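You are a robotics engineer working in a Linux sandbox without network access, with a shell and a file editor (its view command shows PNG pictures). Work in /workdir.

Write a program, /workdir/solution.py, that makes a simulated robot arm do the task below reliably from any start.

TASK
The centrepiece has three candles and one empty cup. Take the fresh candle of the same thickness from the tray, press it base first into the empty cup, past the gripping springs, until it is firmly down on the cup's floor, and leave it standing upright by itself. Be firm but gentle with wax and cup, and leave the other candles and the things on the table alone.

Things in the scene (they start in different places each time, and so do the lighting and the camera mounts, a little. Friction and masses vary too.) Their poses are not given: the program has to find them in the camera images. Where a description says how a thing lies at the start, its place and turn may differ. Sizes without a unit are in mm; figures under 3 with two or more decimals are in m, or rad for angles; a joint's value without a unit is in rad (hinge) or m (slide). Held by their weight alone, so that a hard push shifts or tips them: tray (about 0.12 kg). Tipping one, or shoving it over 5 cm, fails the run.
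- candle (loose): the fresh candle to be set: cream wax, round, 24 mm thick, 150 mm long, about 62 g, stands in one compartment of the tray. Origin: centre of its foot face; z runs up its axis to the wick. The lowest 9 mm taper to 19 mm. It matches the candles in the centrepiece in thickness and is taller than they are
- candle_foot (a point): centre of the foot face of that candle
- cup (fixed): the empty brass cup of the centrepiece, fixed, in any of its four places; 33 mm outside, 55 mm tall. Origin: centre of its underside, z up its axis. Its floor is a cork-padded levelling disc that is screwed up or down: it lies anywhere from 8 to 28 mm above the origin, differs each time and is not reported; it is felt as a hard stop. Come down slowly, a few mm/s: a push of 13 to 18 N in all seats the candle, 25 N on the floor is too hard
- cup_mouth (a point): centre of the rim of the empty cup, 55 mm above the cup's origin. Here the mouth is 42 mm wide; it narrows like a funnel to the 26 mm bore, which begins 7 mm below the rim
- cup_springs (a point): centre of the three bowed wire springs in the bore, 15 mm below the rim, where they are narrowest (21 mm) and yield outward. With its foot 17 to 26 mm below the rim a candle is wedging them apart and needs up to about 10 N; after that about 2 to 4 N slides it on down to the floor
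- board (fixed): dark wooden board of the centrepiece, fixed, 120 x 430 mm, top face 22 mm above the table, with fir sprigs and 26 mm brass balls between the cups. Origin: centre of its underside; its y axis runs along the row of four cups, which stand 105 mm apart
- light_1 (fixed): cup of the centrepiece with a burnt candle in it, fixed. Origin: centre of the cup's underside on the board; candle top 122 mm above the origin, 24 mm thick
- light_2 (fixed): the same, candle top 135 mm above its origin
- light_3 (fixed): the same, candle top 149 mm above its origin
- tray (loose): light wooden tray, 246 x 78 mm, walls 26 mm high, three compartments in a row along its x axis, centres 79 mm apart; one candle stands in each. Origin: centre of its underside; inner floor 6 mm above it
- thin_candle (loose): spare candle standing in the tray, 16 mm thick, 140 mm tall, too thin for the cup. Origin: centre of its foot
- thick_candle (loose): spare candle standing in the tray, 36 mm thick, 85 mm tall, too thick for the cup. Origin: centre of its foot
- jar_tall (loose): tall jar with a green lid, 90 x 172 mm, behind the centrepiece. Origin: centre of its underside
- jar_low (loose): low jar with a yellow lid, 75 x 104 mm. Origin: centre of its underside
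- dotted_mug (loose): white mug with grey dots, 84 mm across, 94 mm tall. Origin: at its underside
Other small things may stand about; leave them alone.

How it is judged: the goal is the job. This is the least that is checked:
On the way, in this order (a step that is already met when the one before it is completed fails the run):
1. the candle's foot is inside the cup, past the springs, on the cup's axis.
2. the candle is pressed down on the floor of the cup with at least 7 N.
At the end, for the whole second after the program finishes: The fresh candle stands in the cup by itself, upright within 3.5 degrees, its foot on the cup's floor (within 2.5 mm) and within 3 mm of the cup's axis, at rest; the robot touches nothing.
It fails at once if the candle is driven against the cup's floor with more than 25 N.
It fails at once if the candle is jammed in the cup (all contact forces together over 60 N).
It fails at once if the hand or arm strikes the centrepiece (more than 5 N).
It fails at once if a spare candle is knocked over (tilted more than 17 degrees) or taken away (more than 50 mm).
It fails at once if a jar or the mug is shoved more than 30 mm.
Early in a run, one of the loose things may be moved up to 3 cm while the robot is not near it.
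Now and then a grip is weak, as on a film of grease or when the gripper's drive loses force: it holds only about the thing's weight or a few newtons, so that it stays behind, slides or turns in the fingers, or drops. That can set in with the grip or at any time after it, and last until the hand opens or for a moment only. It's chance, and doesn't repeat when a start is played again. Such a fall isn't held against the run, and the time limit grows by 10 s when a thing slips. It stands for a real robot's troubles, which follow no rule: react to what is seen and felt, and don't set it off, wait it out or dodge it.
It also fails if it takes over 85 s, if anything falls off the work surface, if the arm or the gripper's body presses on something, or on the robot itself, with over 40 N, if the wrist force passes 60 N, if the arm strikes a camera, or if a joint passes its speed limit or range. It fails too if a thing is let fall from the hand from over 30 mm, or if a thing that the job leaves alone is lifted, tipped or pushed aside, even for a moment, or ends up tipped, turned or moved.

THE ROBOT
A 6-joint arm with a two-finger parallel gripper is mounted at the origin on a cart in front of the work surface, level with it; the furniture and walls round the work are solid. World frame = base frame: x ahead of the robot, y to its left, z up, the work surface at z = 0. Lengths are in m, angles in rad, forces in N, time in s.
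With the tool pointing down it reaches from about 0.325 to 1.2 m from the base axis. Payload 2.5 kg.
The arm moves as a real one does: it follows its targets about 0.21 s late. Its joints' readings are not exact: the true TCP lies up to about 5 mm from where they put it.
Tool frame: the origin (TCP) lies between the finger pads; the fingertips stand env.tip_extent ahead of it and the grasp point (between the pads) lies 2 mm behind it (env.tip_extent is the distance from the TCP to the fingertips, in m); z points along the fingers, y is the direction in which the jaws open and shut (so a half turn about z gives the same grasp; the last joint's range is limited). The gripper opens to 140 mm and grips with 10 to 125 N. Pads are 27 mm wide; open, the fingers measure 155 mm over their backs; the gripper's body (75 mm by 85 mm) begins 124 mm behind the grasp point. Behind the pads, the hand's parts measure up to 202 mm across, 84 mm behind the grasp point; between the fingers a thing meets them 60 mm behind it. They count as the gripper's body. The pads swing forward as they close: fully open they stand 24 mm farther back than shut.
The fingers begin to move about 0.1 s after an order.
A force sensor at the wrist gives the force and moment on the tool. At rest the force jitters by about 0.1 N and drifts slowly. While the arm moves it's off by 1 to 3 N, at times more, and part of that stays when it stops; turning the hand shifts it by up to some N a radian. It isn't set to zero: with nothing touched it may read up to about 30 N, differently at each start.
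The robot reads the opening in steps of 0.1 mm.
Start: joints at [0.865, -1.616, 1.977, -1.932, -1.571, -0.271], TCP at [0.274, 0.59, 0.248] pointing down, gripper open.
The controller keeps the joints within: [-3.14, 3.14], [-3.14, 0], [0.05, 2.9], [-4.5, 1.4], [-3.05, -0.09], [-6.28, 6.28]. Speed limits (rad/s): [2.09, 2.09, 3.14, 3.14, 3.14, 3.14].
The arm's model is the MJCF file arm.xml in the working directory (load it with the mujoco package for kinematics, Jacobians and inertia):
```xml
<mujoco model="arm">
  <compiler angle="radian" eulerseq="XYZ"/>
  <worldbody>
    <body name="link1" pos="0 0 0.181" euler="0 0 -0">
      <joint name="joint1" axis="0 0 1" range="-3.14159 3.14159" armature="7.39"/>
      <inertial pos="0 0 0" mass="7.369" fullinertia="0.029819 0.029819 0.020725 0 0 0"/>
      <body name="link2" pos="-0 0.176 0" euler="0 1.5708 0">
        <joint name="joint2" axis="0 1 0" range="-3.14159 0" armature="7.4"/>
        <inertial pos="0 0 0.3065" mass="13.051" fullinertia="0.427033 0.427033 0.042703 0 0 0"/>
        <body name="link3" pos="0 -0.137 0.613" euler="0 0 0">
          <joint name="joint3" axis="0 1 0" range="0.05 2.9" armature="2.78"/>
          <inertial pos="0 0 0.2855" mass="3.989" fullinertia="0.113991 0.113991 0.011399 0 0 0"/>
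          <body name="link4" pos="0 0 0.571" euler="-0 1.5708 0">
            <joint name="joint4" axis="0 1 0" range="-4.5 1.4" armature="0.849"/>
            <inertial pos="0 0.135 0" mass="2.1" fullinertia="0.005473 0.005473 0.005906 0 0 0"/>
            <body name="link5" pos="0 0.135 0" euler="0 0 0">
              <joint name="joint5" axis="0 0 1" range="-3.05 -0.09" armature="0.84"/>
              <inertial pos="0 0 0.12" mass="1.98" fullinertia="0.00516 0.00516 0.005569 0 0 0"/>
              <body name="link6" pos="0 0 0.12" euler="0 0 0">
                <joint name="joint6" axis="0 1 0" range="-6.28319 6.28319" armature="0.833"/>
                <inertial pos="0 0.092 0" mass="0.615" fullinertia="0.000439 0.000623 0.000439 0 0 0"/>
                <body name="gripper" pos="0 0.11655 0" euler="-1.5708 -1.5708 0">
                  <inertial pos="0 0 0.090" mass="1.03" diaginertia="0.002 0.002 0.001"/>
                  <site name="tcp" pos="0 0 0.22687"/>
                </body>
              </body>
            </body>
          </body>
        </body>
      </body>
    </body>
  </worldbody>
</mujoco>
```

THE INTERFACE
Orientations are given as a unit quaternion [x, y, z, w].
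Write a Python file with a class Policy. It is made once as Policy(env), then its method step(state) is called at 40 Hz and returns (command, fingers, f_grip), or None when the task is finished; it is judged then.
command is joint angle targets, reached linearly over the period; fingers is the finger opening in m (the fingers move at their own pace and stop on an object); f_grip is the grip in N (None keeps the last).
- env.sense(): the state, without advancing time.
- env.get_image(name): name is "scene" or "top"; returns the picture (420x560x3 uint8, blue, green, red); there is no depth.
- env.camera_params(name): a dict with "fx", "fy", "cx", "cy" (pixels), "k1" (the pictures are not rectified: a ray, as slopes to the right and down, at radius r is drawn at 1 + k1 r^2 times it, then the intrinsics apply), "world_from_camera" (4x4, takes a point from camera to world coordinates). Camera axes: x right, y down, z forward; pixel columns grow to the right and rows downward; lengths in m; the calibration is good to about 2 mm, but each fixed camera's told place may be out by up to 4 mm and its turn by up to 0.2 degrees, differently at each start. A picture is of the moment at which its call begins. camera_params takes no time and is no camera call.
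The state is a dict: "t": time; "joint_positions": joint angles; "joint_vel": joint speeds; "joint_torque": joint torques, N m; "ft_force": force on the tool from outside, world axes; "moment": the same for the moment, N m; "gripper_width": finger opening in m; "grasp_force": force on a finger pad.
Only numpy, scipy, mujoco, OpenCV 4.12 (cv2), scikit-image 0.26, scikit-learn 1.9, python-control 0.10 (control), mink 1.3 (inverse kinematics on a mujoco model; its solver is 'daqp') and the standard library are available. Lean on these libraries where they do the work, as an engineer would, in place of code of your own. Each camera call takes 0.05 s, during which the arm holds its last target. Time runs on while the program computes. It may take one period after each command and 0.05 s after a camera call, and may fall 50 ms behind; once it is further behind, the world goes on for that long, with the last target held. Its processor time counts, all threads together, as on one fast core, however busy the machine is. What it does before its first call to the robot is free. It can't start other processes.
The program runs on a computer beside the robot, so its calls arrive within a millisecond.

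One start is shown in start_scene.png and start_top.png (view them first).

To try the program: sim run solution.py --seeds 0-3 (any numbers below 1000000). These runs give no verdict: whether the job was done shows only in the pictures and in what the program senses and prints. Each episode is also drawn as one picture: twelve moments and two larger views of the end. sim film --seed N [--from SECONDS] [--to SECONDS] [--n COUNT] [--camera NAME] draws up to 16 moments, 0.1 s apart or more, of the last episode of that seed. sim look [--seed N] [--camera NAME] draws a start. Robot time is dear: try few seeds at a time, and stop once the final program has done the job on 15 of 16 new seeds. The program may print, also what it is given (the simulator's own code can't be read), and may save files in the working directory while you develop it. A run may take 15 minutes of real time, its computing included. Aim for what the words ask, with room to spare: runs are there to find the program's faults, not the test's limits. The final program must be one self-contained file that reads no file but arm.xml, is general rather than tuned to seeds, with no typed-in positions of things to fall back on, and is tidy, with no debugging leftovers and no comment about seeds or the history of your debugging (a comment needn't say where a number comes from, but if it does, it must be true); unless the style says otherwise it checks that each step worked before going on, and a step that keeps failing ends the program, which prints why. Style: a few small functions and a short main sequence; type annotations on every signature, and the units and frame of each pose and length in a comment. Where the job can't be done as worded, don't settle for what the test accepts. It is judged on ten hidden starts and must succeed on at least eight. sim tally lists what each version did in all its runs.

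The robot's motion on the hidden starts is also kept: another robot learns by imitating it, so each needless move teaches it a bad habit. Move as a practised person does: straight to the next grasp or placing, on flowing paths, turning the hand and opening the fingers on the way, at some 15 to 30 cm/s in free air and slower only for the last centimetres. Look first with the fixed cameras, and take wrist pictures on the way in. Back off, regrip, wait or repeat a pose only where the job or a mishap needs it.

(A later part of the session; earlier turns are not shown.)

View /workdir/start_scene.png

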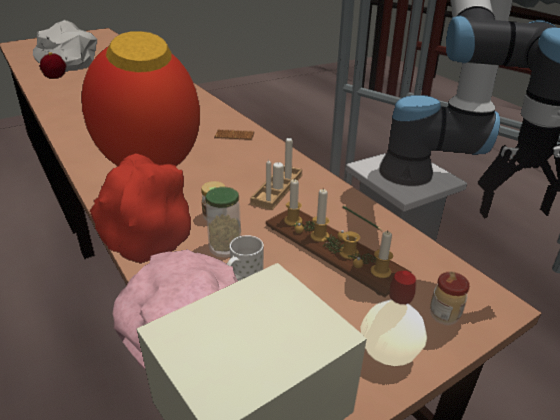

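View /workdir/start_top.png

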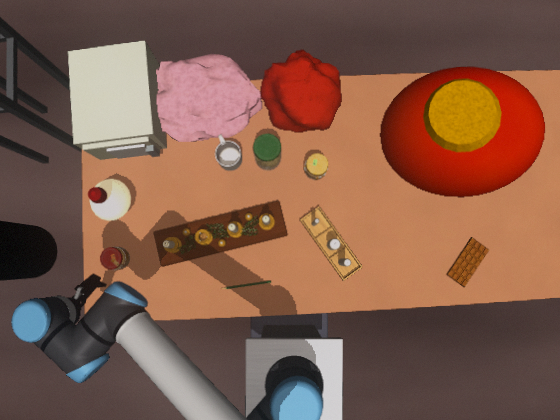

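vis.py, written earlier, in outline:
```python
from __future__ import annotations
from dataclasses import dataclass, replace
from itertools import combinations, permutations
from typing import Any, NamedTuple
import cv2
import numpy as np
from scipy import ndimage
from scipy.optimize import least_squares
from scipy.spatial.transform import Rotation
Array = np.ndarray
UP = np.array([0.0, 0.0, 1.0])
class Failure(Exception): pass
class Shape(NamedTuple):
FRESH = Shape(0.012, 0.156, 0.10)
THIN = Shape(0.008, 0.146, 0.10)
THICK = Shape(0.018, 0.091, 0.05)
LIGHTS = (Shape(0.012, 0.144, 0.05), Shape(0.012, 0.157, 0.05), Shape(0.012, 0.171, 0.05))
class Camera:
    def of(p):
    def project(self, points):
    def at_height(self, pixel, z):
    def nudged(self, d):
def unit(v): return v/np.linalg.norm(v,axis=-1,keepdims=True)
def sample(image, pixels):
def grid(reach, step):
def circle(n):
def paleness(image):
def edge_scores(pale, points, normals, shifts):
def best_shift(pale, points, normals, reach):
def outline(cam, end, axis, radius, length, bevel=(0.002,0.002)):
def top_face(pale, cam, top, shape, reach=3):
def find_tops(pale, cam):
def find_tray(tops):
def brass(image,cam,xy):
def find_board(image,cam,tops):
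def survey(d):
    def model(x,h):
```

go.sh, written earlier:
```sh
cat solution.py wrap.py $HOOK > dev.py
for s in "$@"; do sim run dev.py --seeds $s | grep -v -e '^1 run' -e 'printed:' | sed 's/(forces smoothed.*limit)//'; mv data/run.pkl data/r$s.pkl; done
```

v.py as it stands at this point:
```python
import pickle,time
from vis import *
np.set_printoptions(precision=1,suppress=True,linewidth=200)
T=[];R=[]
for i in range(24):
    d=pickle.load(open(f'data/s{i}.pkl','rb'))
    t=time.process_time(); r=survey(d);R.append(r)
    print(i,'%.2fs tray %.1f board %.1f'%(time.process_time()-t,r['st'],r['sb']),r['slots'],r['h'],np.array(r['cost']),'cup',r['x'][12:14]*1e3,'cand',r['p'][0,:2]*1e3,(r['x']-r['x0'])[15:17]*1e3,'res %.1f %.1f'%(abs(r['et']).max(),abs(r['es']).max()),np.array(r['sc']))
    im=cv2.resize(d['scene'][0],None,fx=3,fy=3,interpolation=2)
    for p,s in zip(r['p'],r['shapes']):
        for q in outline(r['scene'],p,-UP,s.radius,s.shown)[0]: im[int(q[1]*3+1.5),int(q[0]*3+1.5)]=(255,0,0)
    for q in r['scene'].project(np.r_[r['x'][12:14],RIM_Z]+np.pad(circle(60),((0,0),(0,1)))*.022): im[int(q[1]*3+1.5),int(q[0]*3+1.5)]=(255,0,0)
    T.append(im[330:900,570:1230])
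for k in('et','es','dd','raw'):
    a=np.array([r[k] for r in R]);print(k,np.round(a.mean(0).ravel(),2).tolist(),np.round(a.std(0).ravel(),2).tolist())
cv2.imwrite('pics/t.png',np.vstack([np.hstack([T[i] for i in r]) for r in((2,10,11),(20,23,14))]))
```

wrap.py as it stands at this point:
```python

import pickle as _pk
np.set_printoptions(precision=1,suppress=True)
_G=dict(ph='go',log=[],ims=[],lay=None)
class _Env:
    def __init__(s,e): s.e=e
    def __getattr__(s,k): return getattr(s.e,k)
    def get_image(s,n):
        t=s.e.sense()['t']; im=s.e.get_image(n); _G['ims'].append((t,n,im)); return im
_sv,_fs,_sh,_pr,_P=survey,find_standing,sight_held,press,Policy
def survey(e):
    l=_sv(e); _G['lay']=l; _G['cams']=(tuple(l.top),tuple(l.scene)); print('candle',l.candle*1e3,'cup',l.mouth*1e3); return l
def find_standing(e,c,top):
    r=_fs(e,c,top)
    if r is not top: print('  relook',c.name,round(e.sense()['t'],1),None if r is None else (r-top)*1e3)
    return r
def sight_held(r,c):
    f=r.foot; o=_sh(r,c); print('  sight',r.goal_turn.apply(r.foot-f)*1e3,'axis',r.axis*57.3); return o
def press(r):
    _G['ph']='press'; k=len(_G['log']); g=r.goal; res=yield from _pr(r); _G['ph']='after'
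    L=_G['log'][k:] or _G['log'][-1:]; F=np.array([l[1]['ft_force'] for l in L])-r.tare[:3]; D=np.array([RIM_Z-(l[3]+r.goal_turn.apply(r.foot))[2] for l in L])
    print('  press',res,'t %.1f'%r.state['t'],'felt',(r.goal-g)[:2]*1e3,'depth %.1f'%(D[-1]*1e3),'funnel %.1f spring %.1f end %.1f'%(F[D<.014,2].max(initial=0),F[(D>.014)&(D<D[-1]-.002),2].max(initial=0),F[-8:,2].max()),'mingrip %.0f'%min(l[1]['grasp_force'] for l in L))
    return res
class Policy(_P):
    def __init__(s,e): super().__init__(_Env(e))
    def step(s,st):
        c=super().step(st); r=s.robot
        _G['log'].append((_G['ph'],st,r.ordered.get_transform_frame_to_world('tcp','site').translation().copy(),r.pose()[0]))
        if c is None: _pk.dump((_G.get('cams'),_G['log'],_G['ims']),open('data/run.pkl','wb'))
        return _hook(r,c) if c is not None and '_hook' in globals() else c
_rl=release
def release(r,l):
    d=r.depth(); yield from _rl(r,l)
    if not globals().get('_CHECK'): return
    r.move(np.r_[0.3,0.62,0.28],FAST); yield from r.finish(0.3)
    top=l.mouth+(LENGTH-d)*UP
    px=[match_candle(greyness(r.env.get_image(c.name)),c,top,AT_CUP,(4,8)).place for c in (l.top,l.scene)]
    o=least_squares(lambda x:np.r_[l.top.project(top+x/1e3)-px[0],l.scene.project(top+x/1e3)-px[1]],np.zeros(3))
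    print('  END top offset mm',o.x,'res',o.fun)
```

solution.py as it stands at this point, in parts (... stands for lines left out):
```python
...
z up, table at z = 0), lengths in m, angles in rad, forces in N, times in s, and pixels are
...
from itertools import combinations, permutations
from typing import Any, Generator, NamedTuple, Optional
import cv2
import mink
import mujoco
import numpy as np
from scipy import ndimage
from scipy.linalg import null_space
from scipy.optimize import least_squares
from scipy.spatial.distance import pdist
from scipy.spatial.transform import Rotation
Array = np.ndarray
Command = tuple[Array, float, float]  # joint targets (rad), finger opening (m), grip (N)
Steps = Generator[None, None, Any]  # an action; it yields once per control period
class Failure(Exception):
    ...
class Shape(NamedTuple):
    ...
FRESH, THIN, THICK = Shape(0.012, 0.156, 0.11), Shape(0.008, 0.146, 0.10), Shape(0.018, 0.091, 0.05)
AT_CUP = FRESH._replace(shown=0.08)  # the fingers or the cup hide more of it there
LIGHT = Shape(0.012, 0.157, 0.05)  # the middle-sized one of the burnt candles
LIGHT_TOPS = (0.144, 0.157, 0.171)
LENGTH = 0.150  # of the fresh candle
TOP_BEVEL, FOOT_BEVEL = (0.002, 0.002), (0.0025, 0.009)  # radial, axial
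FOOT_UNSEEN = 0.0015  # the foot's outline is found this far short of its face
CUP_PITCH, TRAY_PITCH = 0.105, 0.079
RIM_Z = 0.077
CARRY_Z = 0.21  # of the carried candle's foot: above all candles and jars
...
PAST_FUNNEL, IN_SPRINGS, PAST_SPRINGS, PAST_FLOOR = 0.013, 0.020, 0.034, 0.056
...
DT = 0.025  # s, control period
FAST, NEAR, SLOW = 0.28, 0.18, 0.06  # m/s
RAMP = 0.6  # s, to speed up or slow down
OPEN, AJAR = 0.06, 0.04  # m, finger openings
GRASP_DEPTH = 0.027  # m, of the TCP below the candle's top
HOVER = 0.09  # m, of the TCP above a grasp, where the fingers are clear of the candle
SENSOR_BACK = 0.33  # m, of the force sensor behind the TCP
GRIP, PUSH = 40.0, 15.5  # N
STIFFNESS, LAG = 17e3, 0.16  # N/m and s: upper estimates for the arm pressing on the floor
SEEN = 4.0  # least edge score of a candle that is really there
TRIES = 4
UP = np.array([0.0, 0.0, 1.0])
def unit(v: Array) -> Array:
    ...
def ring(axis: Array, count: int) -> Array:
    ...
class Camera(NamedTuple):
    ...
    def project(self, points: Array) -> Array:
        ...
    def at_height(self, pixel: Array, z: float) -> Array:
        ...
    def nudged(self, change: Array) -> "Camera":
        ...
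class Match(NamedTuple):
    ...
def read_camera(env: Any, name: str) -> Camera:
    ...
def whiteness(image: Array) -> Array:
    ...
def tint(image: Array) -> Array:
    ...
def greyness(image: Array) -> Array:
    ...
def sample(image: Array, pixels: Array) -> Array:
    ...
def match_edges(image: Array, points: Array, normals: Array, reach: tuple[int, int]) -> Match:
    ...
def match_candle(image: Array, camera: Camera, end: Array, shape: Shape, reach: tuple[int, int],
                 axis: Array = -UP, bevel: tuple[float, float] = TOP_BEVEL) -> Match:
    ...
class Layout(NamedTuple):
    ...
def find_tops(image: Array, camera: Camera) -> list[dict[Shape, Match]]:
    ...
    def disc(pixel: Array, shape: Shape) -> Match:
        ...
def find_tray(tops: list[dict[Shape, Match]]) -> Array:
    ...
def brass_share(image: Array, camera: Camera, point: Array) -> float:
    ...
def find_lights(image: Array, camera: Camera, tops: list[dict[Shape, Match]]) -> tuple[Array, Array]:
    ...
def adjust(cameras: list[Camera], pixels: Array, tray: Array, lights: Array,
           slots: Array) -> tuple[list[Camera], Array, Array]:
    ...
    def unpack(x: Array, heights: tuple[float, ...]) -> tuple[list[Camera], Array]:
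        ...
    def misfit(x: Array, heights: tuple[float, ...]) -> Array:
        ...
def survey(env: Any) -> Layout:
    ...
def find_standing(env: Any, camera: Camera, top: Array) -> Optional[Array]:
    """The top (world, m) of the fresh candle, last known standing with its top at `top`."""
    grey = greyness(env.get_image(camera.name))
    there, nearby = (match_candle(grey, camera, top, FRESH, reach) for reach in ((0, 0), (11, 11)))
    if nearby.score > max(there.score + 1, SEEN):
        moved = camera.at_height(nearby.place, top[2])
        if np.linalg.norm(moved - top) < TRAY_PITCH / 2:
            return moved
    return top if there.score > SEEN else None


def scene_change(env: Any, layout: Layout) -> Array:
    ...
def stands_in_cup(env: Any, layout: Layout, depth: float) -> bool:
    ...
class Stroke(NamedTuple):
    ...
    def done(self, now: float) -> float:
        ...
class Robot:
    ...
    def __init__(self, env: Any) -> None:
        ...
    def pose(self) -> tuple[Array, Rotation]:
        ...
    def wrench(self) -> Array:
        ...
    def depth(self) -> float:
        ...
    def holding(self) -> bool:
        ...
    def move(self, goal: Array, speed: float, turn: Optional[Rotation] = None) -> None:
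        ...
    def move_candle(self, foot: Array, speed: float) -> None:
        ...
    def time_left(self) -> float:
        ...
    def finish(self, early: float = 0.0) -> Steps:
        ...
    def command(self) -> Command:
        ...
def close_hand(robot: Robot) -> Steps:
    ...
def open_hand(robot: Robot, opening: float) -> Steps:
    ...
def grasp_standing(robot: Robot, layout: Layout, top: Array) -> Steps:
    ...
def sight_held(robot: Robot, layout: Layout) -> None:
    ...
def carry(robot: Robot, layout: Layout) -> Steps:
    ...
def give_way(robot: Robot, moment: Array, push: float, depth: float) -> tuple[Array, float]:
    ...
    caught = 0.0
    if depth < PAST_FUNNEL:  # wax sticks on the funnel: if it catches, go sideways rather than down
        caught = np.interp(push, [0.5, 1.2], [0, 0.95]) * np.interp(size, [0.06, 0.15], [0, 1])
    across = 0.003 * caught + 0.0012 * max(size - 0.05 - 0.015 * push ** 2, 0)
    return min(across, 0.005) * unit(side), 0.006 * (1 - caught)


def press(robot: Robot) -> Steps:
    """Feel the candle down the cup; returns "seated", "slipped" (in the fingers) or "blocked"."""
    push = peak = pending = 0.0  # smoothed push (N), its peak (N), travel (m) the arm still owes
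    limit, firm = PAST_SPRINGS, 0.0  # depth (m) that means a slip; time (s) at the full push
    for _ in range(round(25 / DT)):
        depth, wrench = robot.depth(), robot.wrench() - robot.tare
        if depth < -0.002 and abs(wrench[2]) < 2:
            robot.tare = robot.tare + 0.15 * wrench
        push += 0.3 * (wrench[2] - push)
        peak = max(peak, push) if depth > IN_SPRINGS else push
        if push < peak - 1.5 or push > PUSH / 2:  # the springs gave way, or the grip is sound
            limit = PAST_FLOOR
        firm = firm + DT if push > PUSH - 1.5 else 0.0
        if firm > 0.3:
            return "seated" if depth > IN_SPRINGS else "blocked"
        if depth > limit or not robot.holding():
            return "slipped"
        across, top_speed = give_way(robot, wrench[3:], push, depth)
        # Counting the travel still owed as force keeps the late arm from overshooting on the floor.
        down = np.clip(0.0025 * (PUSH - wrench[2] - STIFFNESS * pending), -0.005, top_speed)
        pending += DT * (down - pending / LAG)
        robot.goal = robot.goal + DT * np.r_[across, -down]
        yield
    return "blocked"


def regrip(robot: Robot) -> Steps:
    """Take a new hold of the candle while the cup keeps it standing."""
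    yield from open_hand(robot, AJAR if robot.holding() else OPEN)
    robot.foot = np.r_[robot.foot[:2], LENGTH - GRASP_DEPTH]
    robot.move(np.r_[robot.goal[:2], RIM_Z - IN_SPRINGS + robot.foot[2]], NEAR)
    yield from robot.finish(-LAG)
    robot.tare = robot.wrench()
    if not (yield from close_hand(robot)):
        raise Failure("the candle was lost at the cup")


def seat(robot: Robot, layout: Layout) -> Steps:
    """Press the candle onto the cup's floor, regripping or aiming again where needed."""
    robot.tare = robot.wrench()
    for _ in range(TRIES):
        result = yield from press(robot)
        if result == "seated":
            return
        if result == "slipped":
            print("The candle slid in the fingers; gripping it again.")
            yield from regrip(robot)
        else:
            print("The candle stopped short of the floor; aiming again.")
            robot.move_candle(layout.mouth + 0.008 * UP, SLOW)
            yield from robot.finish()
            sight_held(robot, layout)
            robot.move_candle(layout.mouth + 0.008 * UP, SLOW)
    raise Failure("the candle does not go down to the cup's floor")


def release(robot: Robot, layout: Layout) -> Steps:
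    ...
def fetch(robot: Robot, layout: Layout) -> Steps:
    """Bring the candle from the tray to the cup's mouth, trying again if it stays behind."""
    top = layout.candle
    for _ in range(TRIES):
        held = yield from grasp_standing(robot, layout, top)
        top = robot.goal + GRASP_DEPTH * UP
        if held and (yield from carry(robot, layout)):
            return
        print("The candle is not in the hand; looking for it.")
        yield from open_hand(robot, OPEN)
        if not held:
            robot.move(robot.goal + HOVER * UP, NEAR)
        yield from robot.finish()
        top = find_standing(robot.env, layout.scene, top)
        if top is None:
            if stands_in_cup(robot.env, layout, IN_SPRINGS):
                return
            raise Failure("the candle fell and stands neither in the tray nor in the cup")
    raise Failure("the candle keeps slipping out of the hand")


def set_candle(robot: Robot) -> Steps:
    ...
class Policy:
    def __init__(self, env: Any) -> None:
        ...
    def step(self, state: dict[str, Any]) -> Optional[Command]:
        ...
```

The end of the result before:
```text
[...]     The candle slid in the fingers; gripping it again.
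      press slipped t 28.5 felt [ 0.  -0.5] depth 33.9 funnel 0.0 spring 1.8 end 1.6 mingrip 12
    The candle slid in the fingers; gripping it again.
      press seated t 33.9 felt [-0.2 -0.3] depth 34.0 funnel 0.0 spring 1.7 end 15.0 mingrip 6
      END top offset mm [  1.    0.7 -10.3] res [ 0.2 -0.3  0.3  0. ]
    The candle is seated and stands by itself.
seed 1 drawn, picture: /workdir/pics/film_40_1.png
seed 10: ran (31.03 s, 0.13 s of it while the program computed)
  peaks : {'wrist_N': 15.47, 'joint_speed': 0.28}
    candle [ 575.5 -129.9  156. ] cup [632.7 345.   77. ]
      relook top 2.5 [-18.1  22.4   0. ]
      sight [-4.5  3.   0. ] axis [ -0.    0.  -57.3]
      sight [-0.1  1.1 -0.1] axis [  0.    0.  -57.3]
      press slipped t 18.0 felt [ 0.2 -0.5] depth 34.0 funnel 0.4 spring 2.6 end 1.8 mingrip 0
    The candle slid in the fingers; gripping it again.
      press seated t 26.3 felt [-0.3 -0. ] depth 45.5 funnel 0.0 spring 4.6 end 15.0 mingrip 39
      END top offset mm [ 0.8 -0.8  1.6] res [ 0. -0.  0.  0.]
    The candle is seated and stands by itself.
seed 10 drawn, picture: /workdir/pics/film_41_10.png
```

```bash
cd /workdir; python3 - <<'E'
s=open('solution.py').read()
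def rep(a,b):
    global s
    assert s.count(a)==1,(a,s.count(a)); s=s.replace(a,b)
rep('''def press(robot: Robot) -> Steps:
    """Feel the candle down the cup; returns "seated", "slipped" (in the fingers) or "blocked"."""''',
'''def press(robot: Robot, limit: float) -> Steps:
    """Feel the candle down the cup; returns "seated", "slipped" (in the fingers) or "blocked".

    It has slipped if the springs are not felt by the depth `limit` (m), or the floor not at all.
    """''')
rep('''    limit, firm = PAST_SPRINGS, 0.0  # depth (m) that means a slip; time (s) at the full push''','''    firm = 0.0  # s at the full push''')
rep('''    for _ in range(TRIES):
        result = yield from press(robot)''','''    limit = PAST_SPRINGS
    for _ in range(TRIES):
        result = yield from press(robot, limit)''')
rep('''            yield from regrip(robot)
''','''            yield from regrip(robot)
            limit = PAST_FLOOR  # the foot may be through the springs already
''')
rep('''    yield from open_hand(robot, AJAR if''','''    depth = IN_SPRINGS if robot.depth() < PAST_FLOOR else (IN_SPRINGS + PAST_SPRINGS) / 2
    yield from open_hand(robot, AJAR if''')
rep('RIM_Z - IN_SPRINGS + robot.foot[2]','RIM_Z - depth + robot.foot[2]')
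rep('TRIES = 4','TRIES = 5')
open('solution.py','w').write(s)
E
sed -i 's/def press(r):/def press(r,lim):/; s/_pr(r);/_pr(r,lim);/' wrap.py
sed 's/0.0242/0.029/; s/>-0.03/>-0.02/; /^_sv2/,$d' hook_c.py > hook_d.py
cat > hook_e.py <<'E'
def _hook(r,c):
    if 'w' not in _G and r.holding() and r.state['grasp_force']>1 and np.linalg.norm((r.pose()[0]-_G['lay'].candle)[:2])>.1: _G['w']=1
    if _G.get('w')==1: _G['w']=2; _G['t']=r.state['t']
    return (c[0],0.027,c[2]) if _G.get('t',-9)+.3>r.state['t'] else c
E
HOOK=hook_b.py bash go.sh 1; HOOK=hook_d.py bash go.sh 11; HOOK=hook_e.py bash go.sh 12
cat > v6.py <<'E'
import pickle
from solution import *
import vis
class E:
    def __init__(s,d): s.d=d
    def get_image(s,n): return s.d[n][0]
    def camera_params(s,n): return s.d[n][1]
for i in range(24):
    d=pickle.load(open(f'data/s{i}.pkl','rb')); l=survey(E(d)); r=vis.survey(d)
    tops=find_tops(d['top'][0],l.top); p,sl=find_lights(d['top'][0],l.top,tops); pit=(p[2]-p[0])/(sl[2]-sl[0]); lo=min(sl[0],0)
    print(i,((l.candle-r['p'][0])*1e3).round(1)[:2],((l.mouth[:2]-r['x'][12:14])*1e3).round(1),[round(brass_share(d['top'][0],l.top,p[0]+pit*(k-sl[0])),1) for k in np.arange(lo-1,lo+5)],[find_standing(E(d),c,l.candle) is l.candle for c in l[:2]])
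E
python3 v6.py
```

```text
seed 1: ran (33.48 s, 0.16 s of it while the program computed)
  peaks : {'wrist_N': 15.42, 'joint_speed': 0.44}
    candle [ 336.8 -295.6  156. ] cup [429.2 266.3  77. ]
      relook top 2.9 [-17.5  21.9   0. ]
      sight [-4.4  3.   0.1] axis [ -0.   -0.  -57.3]
      sight [-0.3  0.9 -0.1] axis [  0.   -0.  -57.3]
      press slipped t 23.8 felt [-0.3 -1.4] depth 56.0 funnel 0.6 spring 5.2 end 1.3 mingrip 0
    The candle slid in the fingers; gripping it again.
      press seated t 29.0 felt [-0.2 -0.3] depth 39.6 funnel 0.0 spring 1.8 end 15.2 mingrip 39
      END top offset mm [  2.2   3.  -24.2] res [ 0.4 -0.5  0.5  0. ]
    The candle is seated and stands by itself.
seed 1 drawn, picture: /workdir/pics/film_42_1.png
seed 11: ran (26.85 s, 0.15 s of it while the program computed)
  peaks : {'wrist_N': 15.32, 'joint_speed': 0.32}
    candle [ 494.7 -155.5  156. ] cup [576.2 340.5  77. ]
      sight [-1.4 -0.9  0.2] axis [ -0.    0.  -57.3]
      sight [ -0.4   0.5 -19.5] axis [ -0.    0.  -57.3]
      press slipped t 17.6 felt [0. 0.] depth 34.0 funnel 0.8 spring 0.8 end 0.2 mingrip 0
    The candle slid in the fingers; gripping it again.
      press seated t 22.3 felt [-0.3  0.1] depth 29.7 funnel 0.0 spring 4.3 end 15.2 mingrip 41
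      END top offset mm [ 0.4  0.4 -1. ] res [-0.1  0.1 -0.1 -0. ]
    The candle is seated and stands by itself.
seed 11 drawn, picture: /workdir/pics/film_43_11.png
seed 12: ran (8.88 s, 0.16 s of it while the program computed)
  peaks : {'wrist_N': 3.99, 'joint_speed': 0.29}
    candle [ 563.2 -145.5  156. ] cup [439.1 111.4  77. ]
    The candle is not in the hand; looking for it.
      relook scene 7.5 None
    Stopping: the candle fell and stands neither in the tray nor in the cup.
seed 12 drawn, picture: /workdir/pics/film_44_12.png
0 [ 0.3 -0.8] [ 0.1 -0.3] [0.0, 0.5, 1.0, 0.8, 1.0, 0.0] [True, True]
1 [0.3 0.8] [0.4 0.6] [0.0, 0.8, 1.0, 0.9, 1.0, 0.0] [True, True]
2 [-0.2 -0.8] [0.3 0.4] [0.0, 1.0, 1.0, 0.8, 0.7, 0.0] [True, True]
3 [-0.4 -0.7] [-1.2 -1.4] [0.0, 1.0, 0.9, 0.7, 0.7, 0.0] [True, True]
4 [-0.3  0.7] [0.2 0.8] [0.0, 0.8, 1.0, 0.7, 0.7, 0.0] [True, True]
5 [-0.8  0.5] [-0.1 -0.2] [0.0, 1.0, 0.8, 1.0, 0.8, 0.0] [True, True]
6 [-0.  1.] [0.7 0.5] [0.0, 0.5, 0.7, 0.7, 1.0, 0.0] [True, True]
7 [0.7 0.8] [1.  0.6] [0.0, 0.8, 0.8, 0.7, 1.0, 0.0] [True, True]
8 [0.  0.3] [0.5 0.4] [0.0, 0.7, 0.8, 0.8, 1.0, 0.0] [True, True]
9 [-0.   0.2] [0.4 0.5] [0.0, 0.9, 0.8, 1.0, 0.7, 0.0] [True, True]
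10 [-0.1  0.3] [0.4 0.6] [0.0, 0.7, 0.8, 0.7, 1.0, 0.0] [True, True]
11 [-1.1 -1.8] [-1.  -1.3] [0.0, 1.0, 0.8, 0.7, 0.9, 0.0] [True, True]
12 [0.  0.2] [0.2 0.4] [0.0, 1.0, 1.0, 0.9, 0.7, 0.0] [True, True]
13 [0.5 0.6] [0.4 0.8] [0.0, 1.0, 0.7, 0.9, 1.0, 0.0] [True, True]
14 [0.1 0. ] [1.1 0.3] [0.0, 1.0, 0.8, 1.0, 1.0, 0.0] [True, True]
15 [ 0.  -0.6] [0.3 0.2] [0.0, 1.0, 1.0, 0.8, 1.0, 0.0] [True, True]
16 [0.6 0.2] [0.5 0.7] [0.0, 1.0, 1.0, 0.8, 0.8, 0.0] [True, True]
17 [-0.   1.2] [0.3 0.8] [0.0, 0.9, 1.0, 0.7, 0.8, 0.0] [True, True]
18 [0.7 1.4] [0.6 0.7] [0.0, 0.8, 1.0, 0.8, 0.8, 0.0] [True, True]
19 [-0.   0.8] [0.4 0.7] [0.0, 0.8, 1.0, 0.8, 0.8, 0.0] [True, True]
20 [0.2 0.6] [0.5 0.6] [0.0, 0.7, 0.8, 0.7, 0.9, 0.0] [True, True]
21 [-0.6 -0.9] [-0.4  0.1] [0.0, 0.7, 0.7, 0.7, 1.0, 0.0] [True, True]
22 [-0.3 -0. ] [0.4 0.3] [0.0, 1.0, 0.7, 1.0, 0.8, 0.0] [True, True]
23 [-0.5 -0.9] [-0.1  0.1] [0.0, 0.7, 0.7, 1.0, 0.7, 0.0] [True, True]
```

```bash
cd /workdir; cat > v7.py <<'E'
import pickle
from solution import *
cams,L,ims=pickle.load(open('data/r1.pkl','rb')); top,cam=Camera(*cams[0]),Camera(*cams[1]); p=np.array([.4292,.2663,.077+.15-.042])
for k in (-3,-1):
    ch=np.linalg.norm(tint(ims[k][2])-tint(ims[1][2]),axis=0); m=match_candle(ch,cam,p,AT_CUP,(3,10)); print(m.score,m.place-cam.project(p))
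cv2.imwrite('pics/t.png',cv2.resize(np.hstack([cv2.getRectSubPix(ims[k][2],(60,80),tuple(c.project(p-UP*.06))) for k,c in((-3,cam),(-1,cam),(-2,top))]),None,fx=6,fy=6,interpolation=2))
E
python3 v7.py
```

View /workdir/pics/t.png

View /workdir/pics/film_44_12.png

```text
6.761707782745361 [-0.32  0.  ]
6.91276741027832 [-0.32 -0.32]
```

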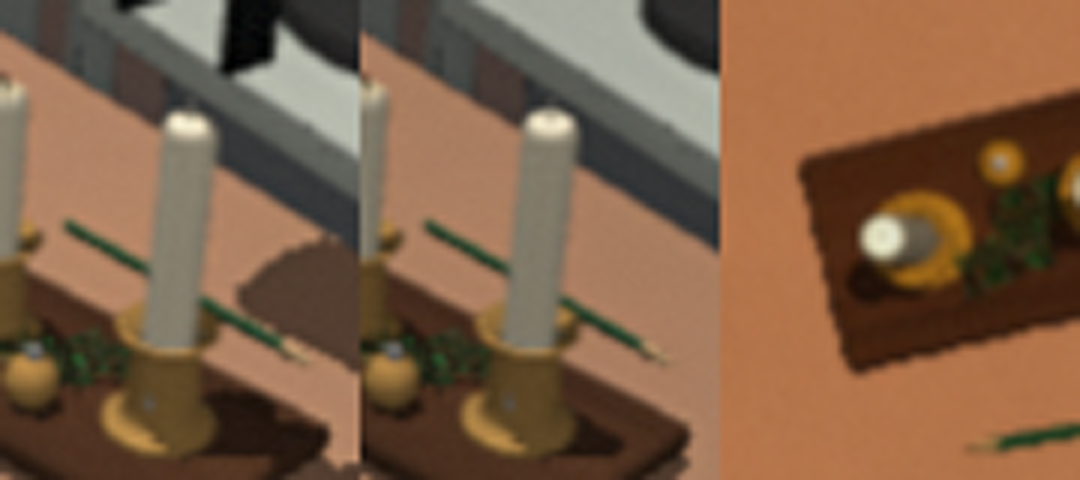

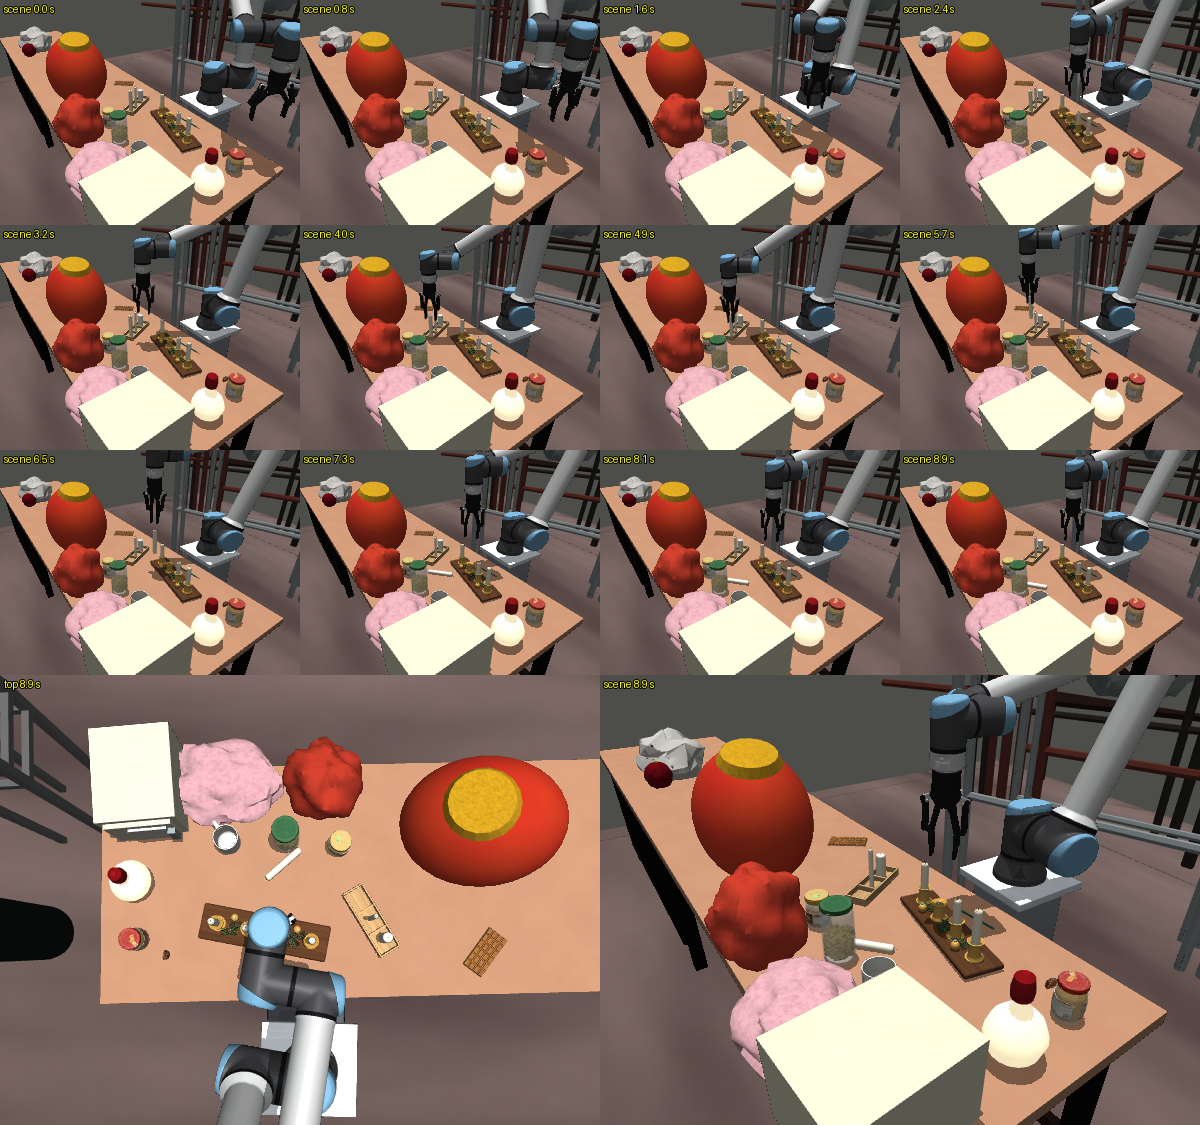

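```bash
cd /workdir; python3 - <<'E'
s=open('solution.py').read()
def rep(a,b):
    global s
    assert s.count(a)==1,(a,s.count(a)); s=s.replace(a,b)
rep('''            return moved
''','''            print(f"The candle has moved by {1000 * np.linalg.norm(moved - top):.0f} mm.")
            return moved
''')
rep('''        if result == "seated":
''','''        if result == "seated":
            print(f"Pressed on the floor with {(robot.wrench() - robot.tare)[2]:.0f} N, "
                  f"{1000 * robot.depth():.0f} mm below the rim.")
''')
open('solution.py','w').write(s)
E
sed -n '/^# -* actions/,$p' solution.py; sim run solution.py --seeds 100-107 | sed 's/(forces smoothed.*limit)//'
```

```text
# ---------------------------------------------------------------- actions

def close_hand(robot: Robot) -> Steps:
    """Close the fingers; returns whether they hold the candle."""
    robot.opening, widths = 0.0, []
    while len(widths) < 8 or widths[-4] - widths[-1] > 0.0005:
        widths.append(robot.state["gripper_width"])
        yield
    return robot.holding()


def open_hand(robot: Robot, opening: float) -> Steps:
    """Open the fingers to a width (m)."""
    robot.opening, deadline = opening, robot.state["t"] + 2
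    while robot.state["gripper_width"] < opening - 0.005:
        if robot.state["t"] > deadline:
            raise Failure("the fingers do not open")
        yield


def grasp_standing(robot: Robot, layout: Layout, top: Array) -> Steps:
    """Grasp the candle whose top is at `top` (world, m); returns whether it is held."""
    along = layout.row if layout.row @ robot.goal_turn.apply([1, 0, 0]) > 0 else -layout.row
    turn = Rotation.from_matrix(np.c_[along, np.cross(along, UP), -UP])  # jaws across the row
    above = (HOVER - GRASP_DEPTH) * UP
    robot.opening = OPEN
    robot.move(top + above, FAST, turn)
    # The candle may be moved meanwhile: each camera looks again before the arm gets in its way.
    for camera, early in ((layout.top, 1.3), (layout.scene, RAMP + 0.1)):
        if robot.time_left() > early:
            yield from robot.finish(early)
            seen = find_standing(robot.env, camera, top)
            top = top if seen is None else seen
            robot.move(top + above, FAST)
    yield from robot.finish(RAMP)
    robot.move(top - GRASP_DEPTH * UP, NEAR)
    yield from robot.finish(-LAG)
    robot.foot, robot.axis = (LENGTH - GRASP_DEPTH) * UP, -UP
    return (yield from close_hand(robot))


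def sight_held(robot: Robot, layout: Layout) -> None:
    """Update where the held candle's foot and axis are; it may have slid or turned in the fingers."""
    tcp, turn = robot.pose()
    camera, change, options = layout.scene, scene_change(robot.env, layout), []
    for tilt in np.radians(np.arange(-18, 19, 3)):  # about the jaws' axis
        foot, axis = (turn * Rotation.from_euler("y", tilt)).apply([robot.foot, robot.axis])
        end = tcp + foot + FOOT_UNSEEN * axis
        score, pixel = match_candle(change, camera, end, AT_CUP, (5, 15), axis, FOOT_BEVEL)
        options.append((score - 1.2 * bool(tilt), pixel, end, axis))  # a tilt must fit clearly better
    score, pixel, end, axis = max(options, key=lambda option: option[0])
    if score < SEEN:
        return  # hidden: the funnel and the force sensor have to guide it
    # One view can't tell height from distance; only a large vertical miss is taken as a slide.
    slid = abs(pixel - camera.project(end))[1] > 2
    spread = np.array([0.003, 0.003, 0.03 if slid else 0.001])  # m
    fit = least_squares(lambda x: np.r_[(camera.project(end + x * spread) - pixel) / 0.25, x],
                        np.zeros(3), method="lm")
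    foot = end + fit.x * spread - FOOT_UNSEEN * axis
    robot.foot, robot.axis = turn.inv().apply([foot - tcp, axis])


def carry(robot: Robot, layout: Layout) -> Steps:
    """Take the candle up, over and down to just above the cup; returns False if it is lost."""
    start = robot.goal + robot.goal_turn.apply(robot.foot)
    legs = ((np.r_[start[:2], CARRY_Z], FAST, RAMP + 0.1, False),  # foot, speed, overlap, look after
            (np.r_[layout.mouth[:2], CARRY_Z], FAST, RAMP, False),
            (layout.mouth + 0.048 * UP, NEAR, 0.3, True),
            (layout.mouth + 0.006 * UP, SLOW, 0.05, True))
    for foot, speed, overlap, look in legs:
        robot.move_candle(foot, speed)
        for _ in robot.finish(overlap):
            yield
            if not robot.holding():
                return False
        if look:
            sight_held(robot, layout)
    robot.move_candle(foot, SLOW)
    return True


def give_way(robot: Robot, moment: Array, push: float, depth: float) -> tuple[Array, float]:
    """The x, y velocity that centres the foot, and the top downward speed (world, m/s)."""
    # The moment shows the sideways force on the foot far more finely than the force reading.
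    lever = robot.goal_turn.apply(robot.foot + [0, 0, SENSOR_BACK])  # m, from sensor to foot
    side = (np.array([moment[1], -moment[0]]) + lever[:2] * push) / lever[2]
    size = np.linalg.norm(side)
    caught = 0.0
    if depth < PAST_FUNNEL:  # wax sticks on the funnel: if it catches, go sideways rather than down
        caught = np.interp(push, [0.5, 1.2], [0, 0.95]) * np.interp(size, [0.06, 0.15], [0, 1])
    across = 0.003 * caught + 0.0012 * max(size - 0.05 - 0.015 * push ** 2, 0)
    return min(across, 0.005) * unit(side), 0.006 * (1 - caught)


def press(robot: Robot, limit: float) -> Steps:
    """Feel the candle down the cup; returns "seated", "slipped" (in the fingers) or "blocked".

    It has slipped if the springs are not felt by the depth `limit` (m), or the floor not at all.
    """
    push = peak = pending = 0.0  # smoothed push (N), its peak (N), travel (m) the arm still owes
    firm = 0.0  # s at the full push
    for _ in range(round(25 / DT)):
        depth, wrench = robot.depth(), robot.wrench() - robot.tare
        if depth < -0.002 and abs(wrench[2]) < 2:
            robot.tare = robot.tare + 0.15 * wrench
        push += 0.3 * (wrench[2] - push)
        peak = max(peak, push) if depth > IN_SPRINGS else push
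        if push < peak - 1.5 or push > PUSH / 2:  # the springs gave way, or the grip is sound
            limit = PAST_FLOOR
        firm = firm + DT if push > PUSH - 1.5 else 0.0
        if firm > 0.3:
            return "seated" if depth > IN_SPRINGS else "blocked"
        if depth > limit or not robot.holding():
            return "slipped"
        across, top_speed = give_way(robot, wrench[3:], push, depth)
        # Counting the travel still owed as force keeps the late arm from overshooting on the floor.
        down = np.clip(0.0025 * (PUSH - wrench[2] - STIFFNESS * pending), -0.005, top_speed)
        pending += DT * (down - pending / LAG)
        robot.goal = robot.goal + DT * np.r_[across, -down]
        yield
    return "blocked"


def regrip(robot: Robot) -> Steps:
    """Take a new hold of the candle while the cup keeps it standing."""
    depth = IN_SPRINGS if robot.depth() < PAST_FLOOR else (IN_SPRINGS + PAST_SPRINGS) / 2
    yield from open_hand(robot, AJAR if robot.holding() else OPEN)
    robot.foot = np.r_[robot.foot[:2], LENGTH - GRASP_DEPTH]
    robot.move(np.r_[robot.goal[:2], RIM_Z - depth + robot.foot[2]], NEAR)
    yield from robot.finish(-LAG)
    robot.tare = robot.wrench()
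    if not (yield from close_hand(robot)):
        raise Failure("the candle was lost at the cup")


def seat(robot: Robot, layout: Layout) -> Steps:
    """Press the candle onto the cup's floor, regripping or aiming again where needed."""
    robot.tare = robot.wrench()
    limit = PAST_SPRINGS
    for _ in range(TRIES):
        result = yield from press(robot, limit)
        if result == "seated":
            print(f"Pressed on the floor with {(robot.wrench() - robot.tare)[2]:.0f} N, "
                  f"{1000 * robot.depth():.0f} mm below the rim.")
            return
        if result == "slipped":
            print("The candle slid in the fingers; gripping it again.")
            yield from regrip(robot)
            limit = PAST_FLOOR  # the foot may be through the springs already
        else:
            print("The candle stopped short of the floor; aiming again.")
            robot.move_candle(layout.mouth + 0.008 * UP, SLOW)
            yield from robot.finish()
            sight_held(robot, layout)
            robot.move_candle(layout.mouth + 0.008 * UP, SLOW)
    raise Failure("the candle does not go down to the cup's floor")


def release(robot: Robot, layout: Layout) -> Steps:
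    """Let go, rise clear, and check that the candle stands on the cup's axis."""
    depth = robot.depth()
    yield from open_hand(robot, OPEN)
    robot.move(robot.goal + HOVER * UP, NEAR)
    yield from robot.finish()
    if not stands_in_cup(robot.env, layout, depth):
        raise Failure("the candle is not seen upright in the cup")


def fetch(robot: Robot, layout: Layout) -> Steps:
    """Bring the candle from the tray to the cup's mouth, trying again if it stays behind."""
    top = layout.candle
    for _ in range(TRIES):
        held = yield from grasp_standing(robot, layout, top)
        top = robot.goal + GRASP_DEPTH * UP
        if held and (yield from carry(robot, layout)):
            return
        print("The candle is not in the hand; looking for it.")
        yield from open_hand(robot, OPEN)
        if not held:
            robot.move(robot.goal + HOVER * UP, NEAR)
        yield from robot.finish()
        top = find_standing(robot.env, layout.scene, top)
        if top is None:
            if stands_in_cup(robot.env, layout, IN_SPRINGS):
                return
            raise Failure("the candle fell and stands neither in the tray nor in the cup")
    raise Failure("the candle keeps slipping out of the hand")


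def set_candle(robot: Robot) -> Steps:
    layout = survey(robot.env)
    yield from fetch(robot, layout)
    yield from seat(robot, layout)
    yield from release(robot, layout)
    print("The candle is seated and stands by itself.")


class Policy:
    def __init__(self, env: Any) -> None:
        self.robot = Robot(env)
        self.steps = set_candle(self.robot)

    def step(self, state: dict[str, Any]) -> Optional[Command]:
        self.robot.state = state
        try:
            next(self.steps)
        except StopIteration:
            return None
        except Failure as failure:
            print(f"Stopping: {failure}.")
            return None
        return self.robot.command()
seed 100: ran (20.9 s, 0.15 s of it while the program computed)
  peaks : {'wrist_N': 14.64, 'joint_speed': 0.31}
  printed:
    Pressed on the floor with 15 N, 31 mm below the rim.
    The candle is seated and stands by itself.
seed 101: ran (20.79 s, 0.14 s of it while the program computed)
  peaks : {'wrist_N': 14.68, 'joint_speed': 0.34}
  printed:
    Pressed on the floor with 15 N, 36 mm below the rim.
    The candle is seated and stands by itself.
seed 102: ran (22.18 s, 0.13 s of it while the program computed)
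  peaks : {'wrist_N': 14.6, 'joint_speed': 0.3}
  printed:
    Pressed on the floor with 15 N, 35 mm below the rim.
    The candle is seated and stands by itself.
seed 103: ran (22.46 s, 0.18 s of it while the program computed)
  peaks : {'wrist_N': 14.67, 'joint_speed': 0.4}
  printed:
    Pressed on the floor with 15 N, 28 mm below the rim.
    The candle is seated and stands by itself.
seed 104: ran (21.34 s, 0.14 s of it while the program computed)
  peaks : {'wrist_N': 14.85, 'joint_speed': 0.39}
  printed:
    Pressed on the floor with 15 N, 31 mm below the rim.
    The candle is seated and stands by itself.
seed 105: ran (20.97 s, 0.17 s of it while the program computed)
  peaks : {'wrist_N': 14.8, 'joint_speed': 0.27}
  printed:
    Pressed on the floor with 15 N, 32 mm below the rim.
    The candle is seated and stands by itself.
seed 106: ran (21.82 s, 0.17 s of it while the program computed)
  peaks : {'wrist_N': 14.45, 'joint_speed': 0.4}
  printed:
    Pressed on the floor with 15 N, 36 mm below the rim.
    The candle is seated and stands by itself.
seed 107: ran (24.88 s, 0.13 s of it while the program computed)
  peaks : {'wrist_N': 14.83, 'joint_speed': 0.32}
  printed:
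    Pressed on the floor with 15 N, 45 mm below the rim.
    The candle is seated and stands by itself.
seed 100 drawn, picture: /workdir/pics/film_52_100.png
seed 101 drawn, picture: /workdir/pics/film_52_101.png
seed 102 drawn, picture: /workdir/pics/film_52_102.png
seed 103 drawn, picture: /workdir/pics/film_52_103.png
seed 104 drawn, picture: /workdir/pics/film_52_104.png
seed 105 drawn, picture: /workdir/pics/film_52_105.png
seed 106 drawn, picture: /workdir/pics/film_52_106.png
seed 107 drawn, picture: /workdir/pics/film_52_107.png
8 run
```

```bash
cd /workdir; sim run solution.py --seeds 108-115 | sed 's/(forces smoothed.*limit)//' | grep -v printed:; python3 - <<'E'
import cv2,glob,numpy as np
T=[]
for s in range(100,116):
    im=cv2.imread(sorted(glob.glob(f'/workdir/pics/film_*_{s}.png'))[-1]); T.append(np.hstack([im[800:1040,170:470],im[800:1040,790:1050]]))
cv2.imwrite('/workdir/pics/t.png',np.vstack([np.hstack(T[i:i+4]) for i in range(0,16,4)]))
E
```

View /workdir/pics/t.png

```text
seed 108: ran (21.77 s, 0.2 s of it while the program computed)
  peaks : {'wrist_N': 14.7, 'joint_speed': 0.37}
    Pressed on the floor with 15 N, 32 mm below the rim.
    The candle is seated and stands by itself.
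seed 109: ran (25.33 s, 0.16 s of it while the program computed)
  peaks : {'wrist_N': 15.05, 'joint_speed': 0.44}
    Pressed on the floor with 15 N, 45 mm below the rim.
    The candle is seated and stands by itself.
seed 110: ran (20.88 s, 0.16 s of it while the program computed)
  peaks : {'wrist_N': 14.66, 'joint_speed': 0.26}
    Pressed on the floor with 15 N, 33 mm below the rim.
    The candle is seated and stands by itself.
seed 111: ran (20.2 s, 0.15 s of it while the program computed)
  peaks : {'wrist_N': 15.29, 'joint_speed': 0.33}
    Pressed on the floor with 15 N, 32 mm below the rim.
    The candle is seated and stands by itself.
seed 112: ran (20.76 s, 0.16 s of it while the program computed)
  peaks : {'wrist_N': 14.58, 'joint_speed': 0.38}
    Pressed on the floor with 15 N, 27 mm below the rim.
    The candle is seated and stands by itself.
seed 113: ran (23.97 s, 0.19 s of it while the program computed)
  peaks : {'wrist_N': 14.99, 'joint_speed': 0.33}
    Pressed on the floor with 15 N, 43 mm below the rim.
    The candle is seated and stands by itself.
seed 114: ran (20.38 s, 0.18 s of it while the program computed)
  peaks : {'wrist_N': 14.8, 'joint_speed': 0.3}
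    Pressed on the floor with 15 N, 28 mm below the rim.
    The candle is seated and stands by itself.
seed 115: ran (21.13 s, 0.16 s of it while the program computed)
  peaks : {'wrist_N': 14.9, 'joint_speed': 0.32}
    Pressed on the floor with 15 N, 33 mm below the rim.
    The candle is seated and stands by itself.
seed 108 drawn, picture: /workdir/pics/film_60_108.png
seed 109 drawn, picture: /workdir/pics/film_60_109.png
seed 110 drawn, picture: /workdir/pics/film_60_110.png
seed 111 drawn, picture: /workdir/pics/film_60_111.png
seed 112 drawn, picture: /workdir/pics/film_60_112.png
seed 113 drawn, picture: /workdir/pics/film_60_113.png
seed 114 drawn, picture: /workdir/pics/film_60_114.png
seed 115 drawn, picture: /workdir/pics/film_60_115.png
8 run
```

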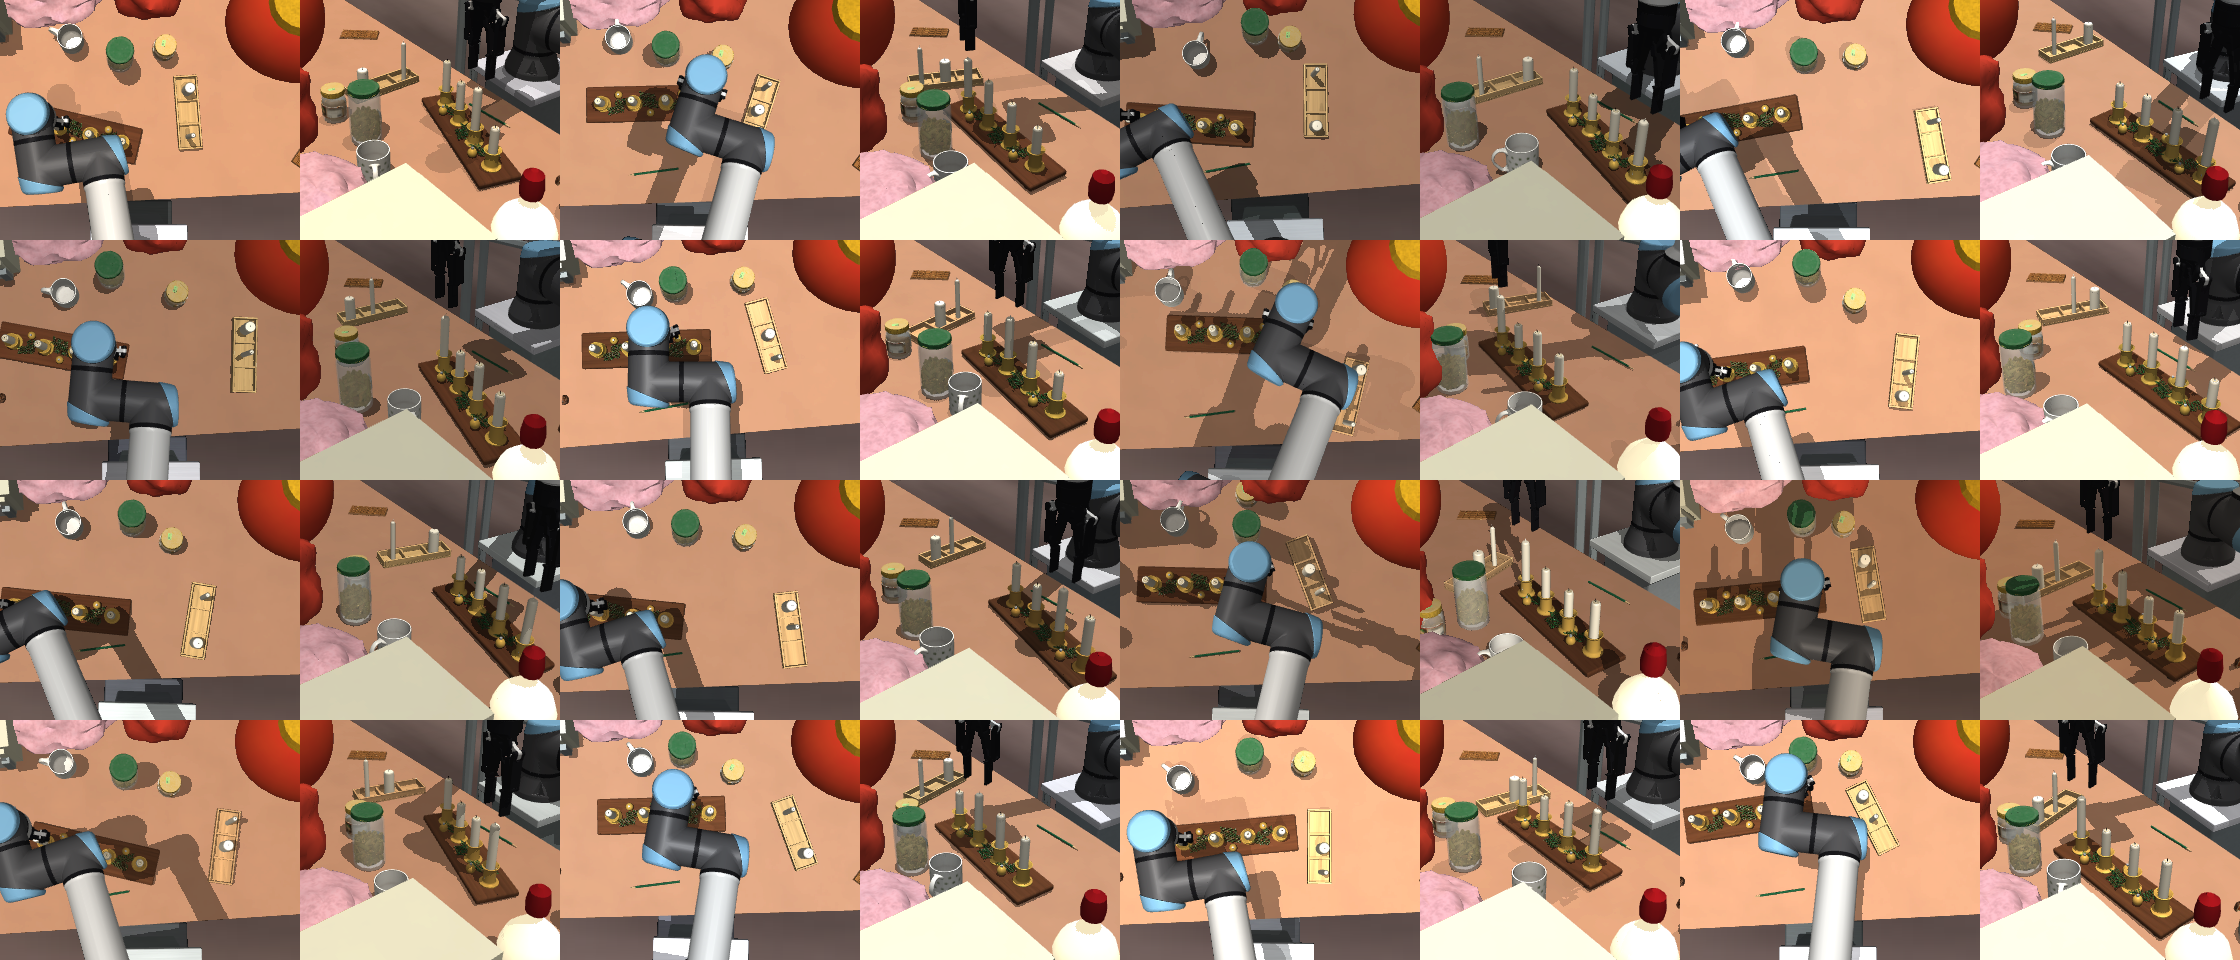

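```bash
cd /workdir; sim tally | cut -c1-220 | tail -40; mkdir -p dev; mv grab.py v*.py mot.py pl.py wrap.py hook_*.py dev0.py dev.py go.sh data dev/; ls; wc -l solution.py
```

```text
version 1, grab.py: 24 runs, on seeds 0-23; peak wrist force 0 N, highest fall 0 mm, largest shift of a thing to be left alone 0 mm
version 2, dev0.py: 3 runs, on seeds 0-2; peak wrist force 21 N, highest fall 0 mm, largest shift of a thing to be left alone 0 mm
version 3, dev.py: 4 runs, on seeds 1,3,13,20; peak wrist force 15 N, highest fall 0 mm, largest shift of a thing to be left alone 0 mm
version 4, dev.py: 6 runs, on seeds 4-9; peak wrist force 15 N, highest fall 0 mm, largest shift of a thing to be left alone 0 mm
version 5, dev.py: 2 runs, on seeds 3,9; peak wrist force 16 N, highest fall 1 mm, largest shift of a thing to be left alone 0 mm
version 6, dev.py: 1 runs, on seeds 1; peak wrist force 15 N, highest fall 0 mm, largest shift of a thing to be left alone 0 mm
version 7, dev.py: 1 runs, on seeds 10; peak wrist force 16 N, highest fall 0 mm, largest shift of a thing to be left alone 0 mm
version 8, dev.py: 1 runs, on seeds 1; peak wrist force 15 N, highest fall 0 mm, largest shift of a thing to be left alone 0 mm
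version 9, dev.py: 1 runs, on seeds 11; peak wrist force 15 N, highest fall 14 mm, largest shift of a thing to be left alone 0 mm
version 10, dev.py: 1 runs, on seeds 12; peak wrist force 4 N, highest fall 134 mm, largest shift of a thing to be left alone 0 mm
version 11, solution.py as it stands: 16 runs, on seeds 100-115; peak wrist force 15 N, highest fall 0 mm, largest shift of a thing to be left alone 0 mm
arm.xml
dev
pics
solution.py
start_scene.png
start_top.png
597 solution.py
```

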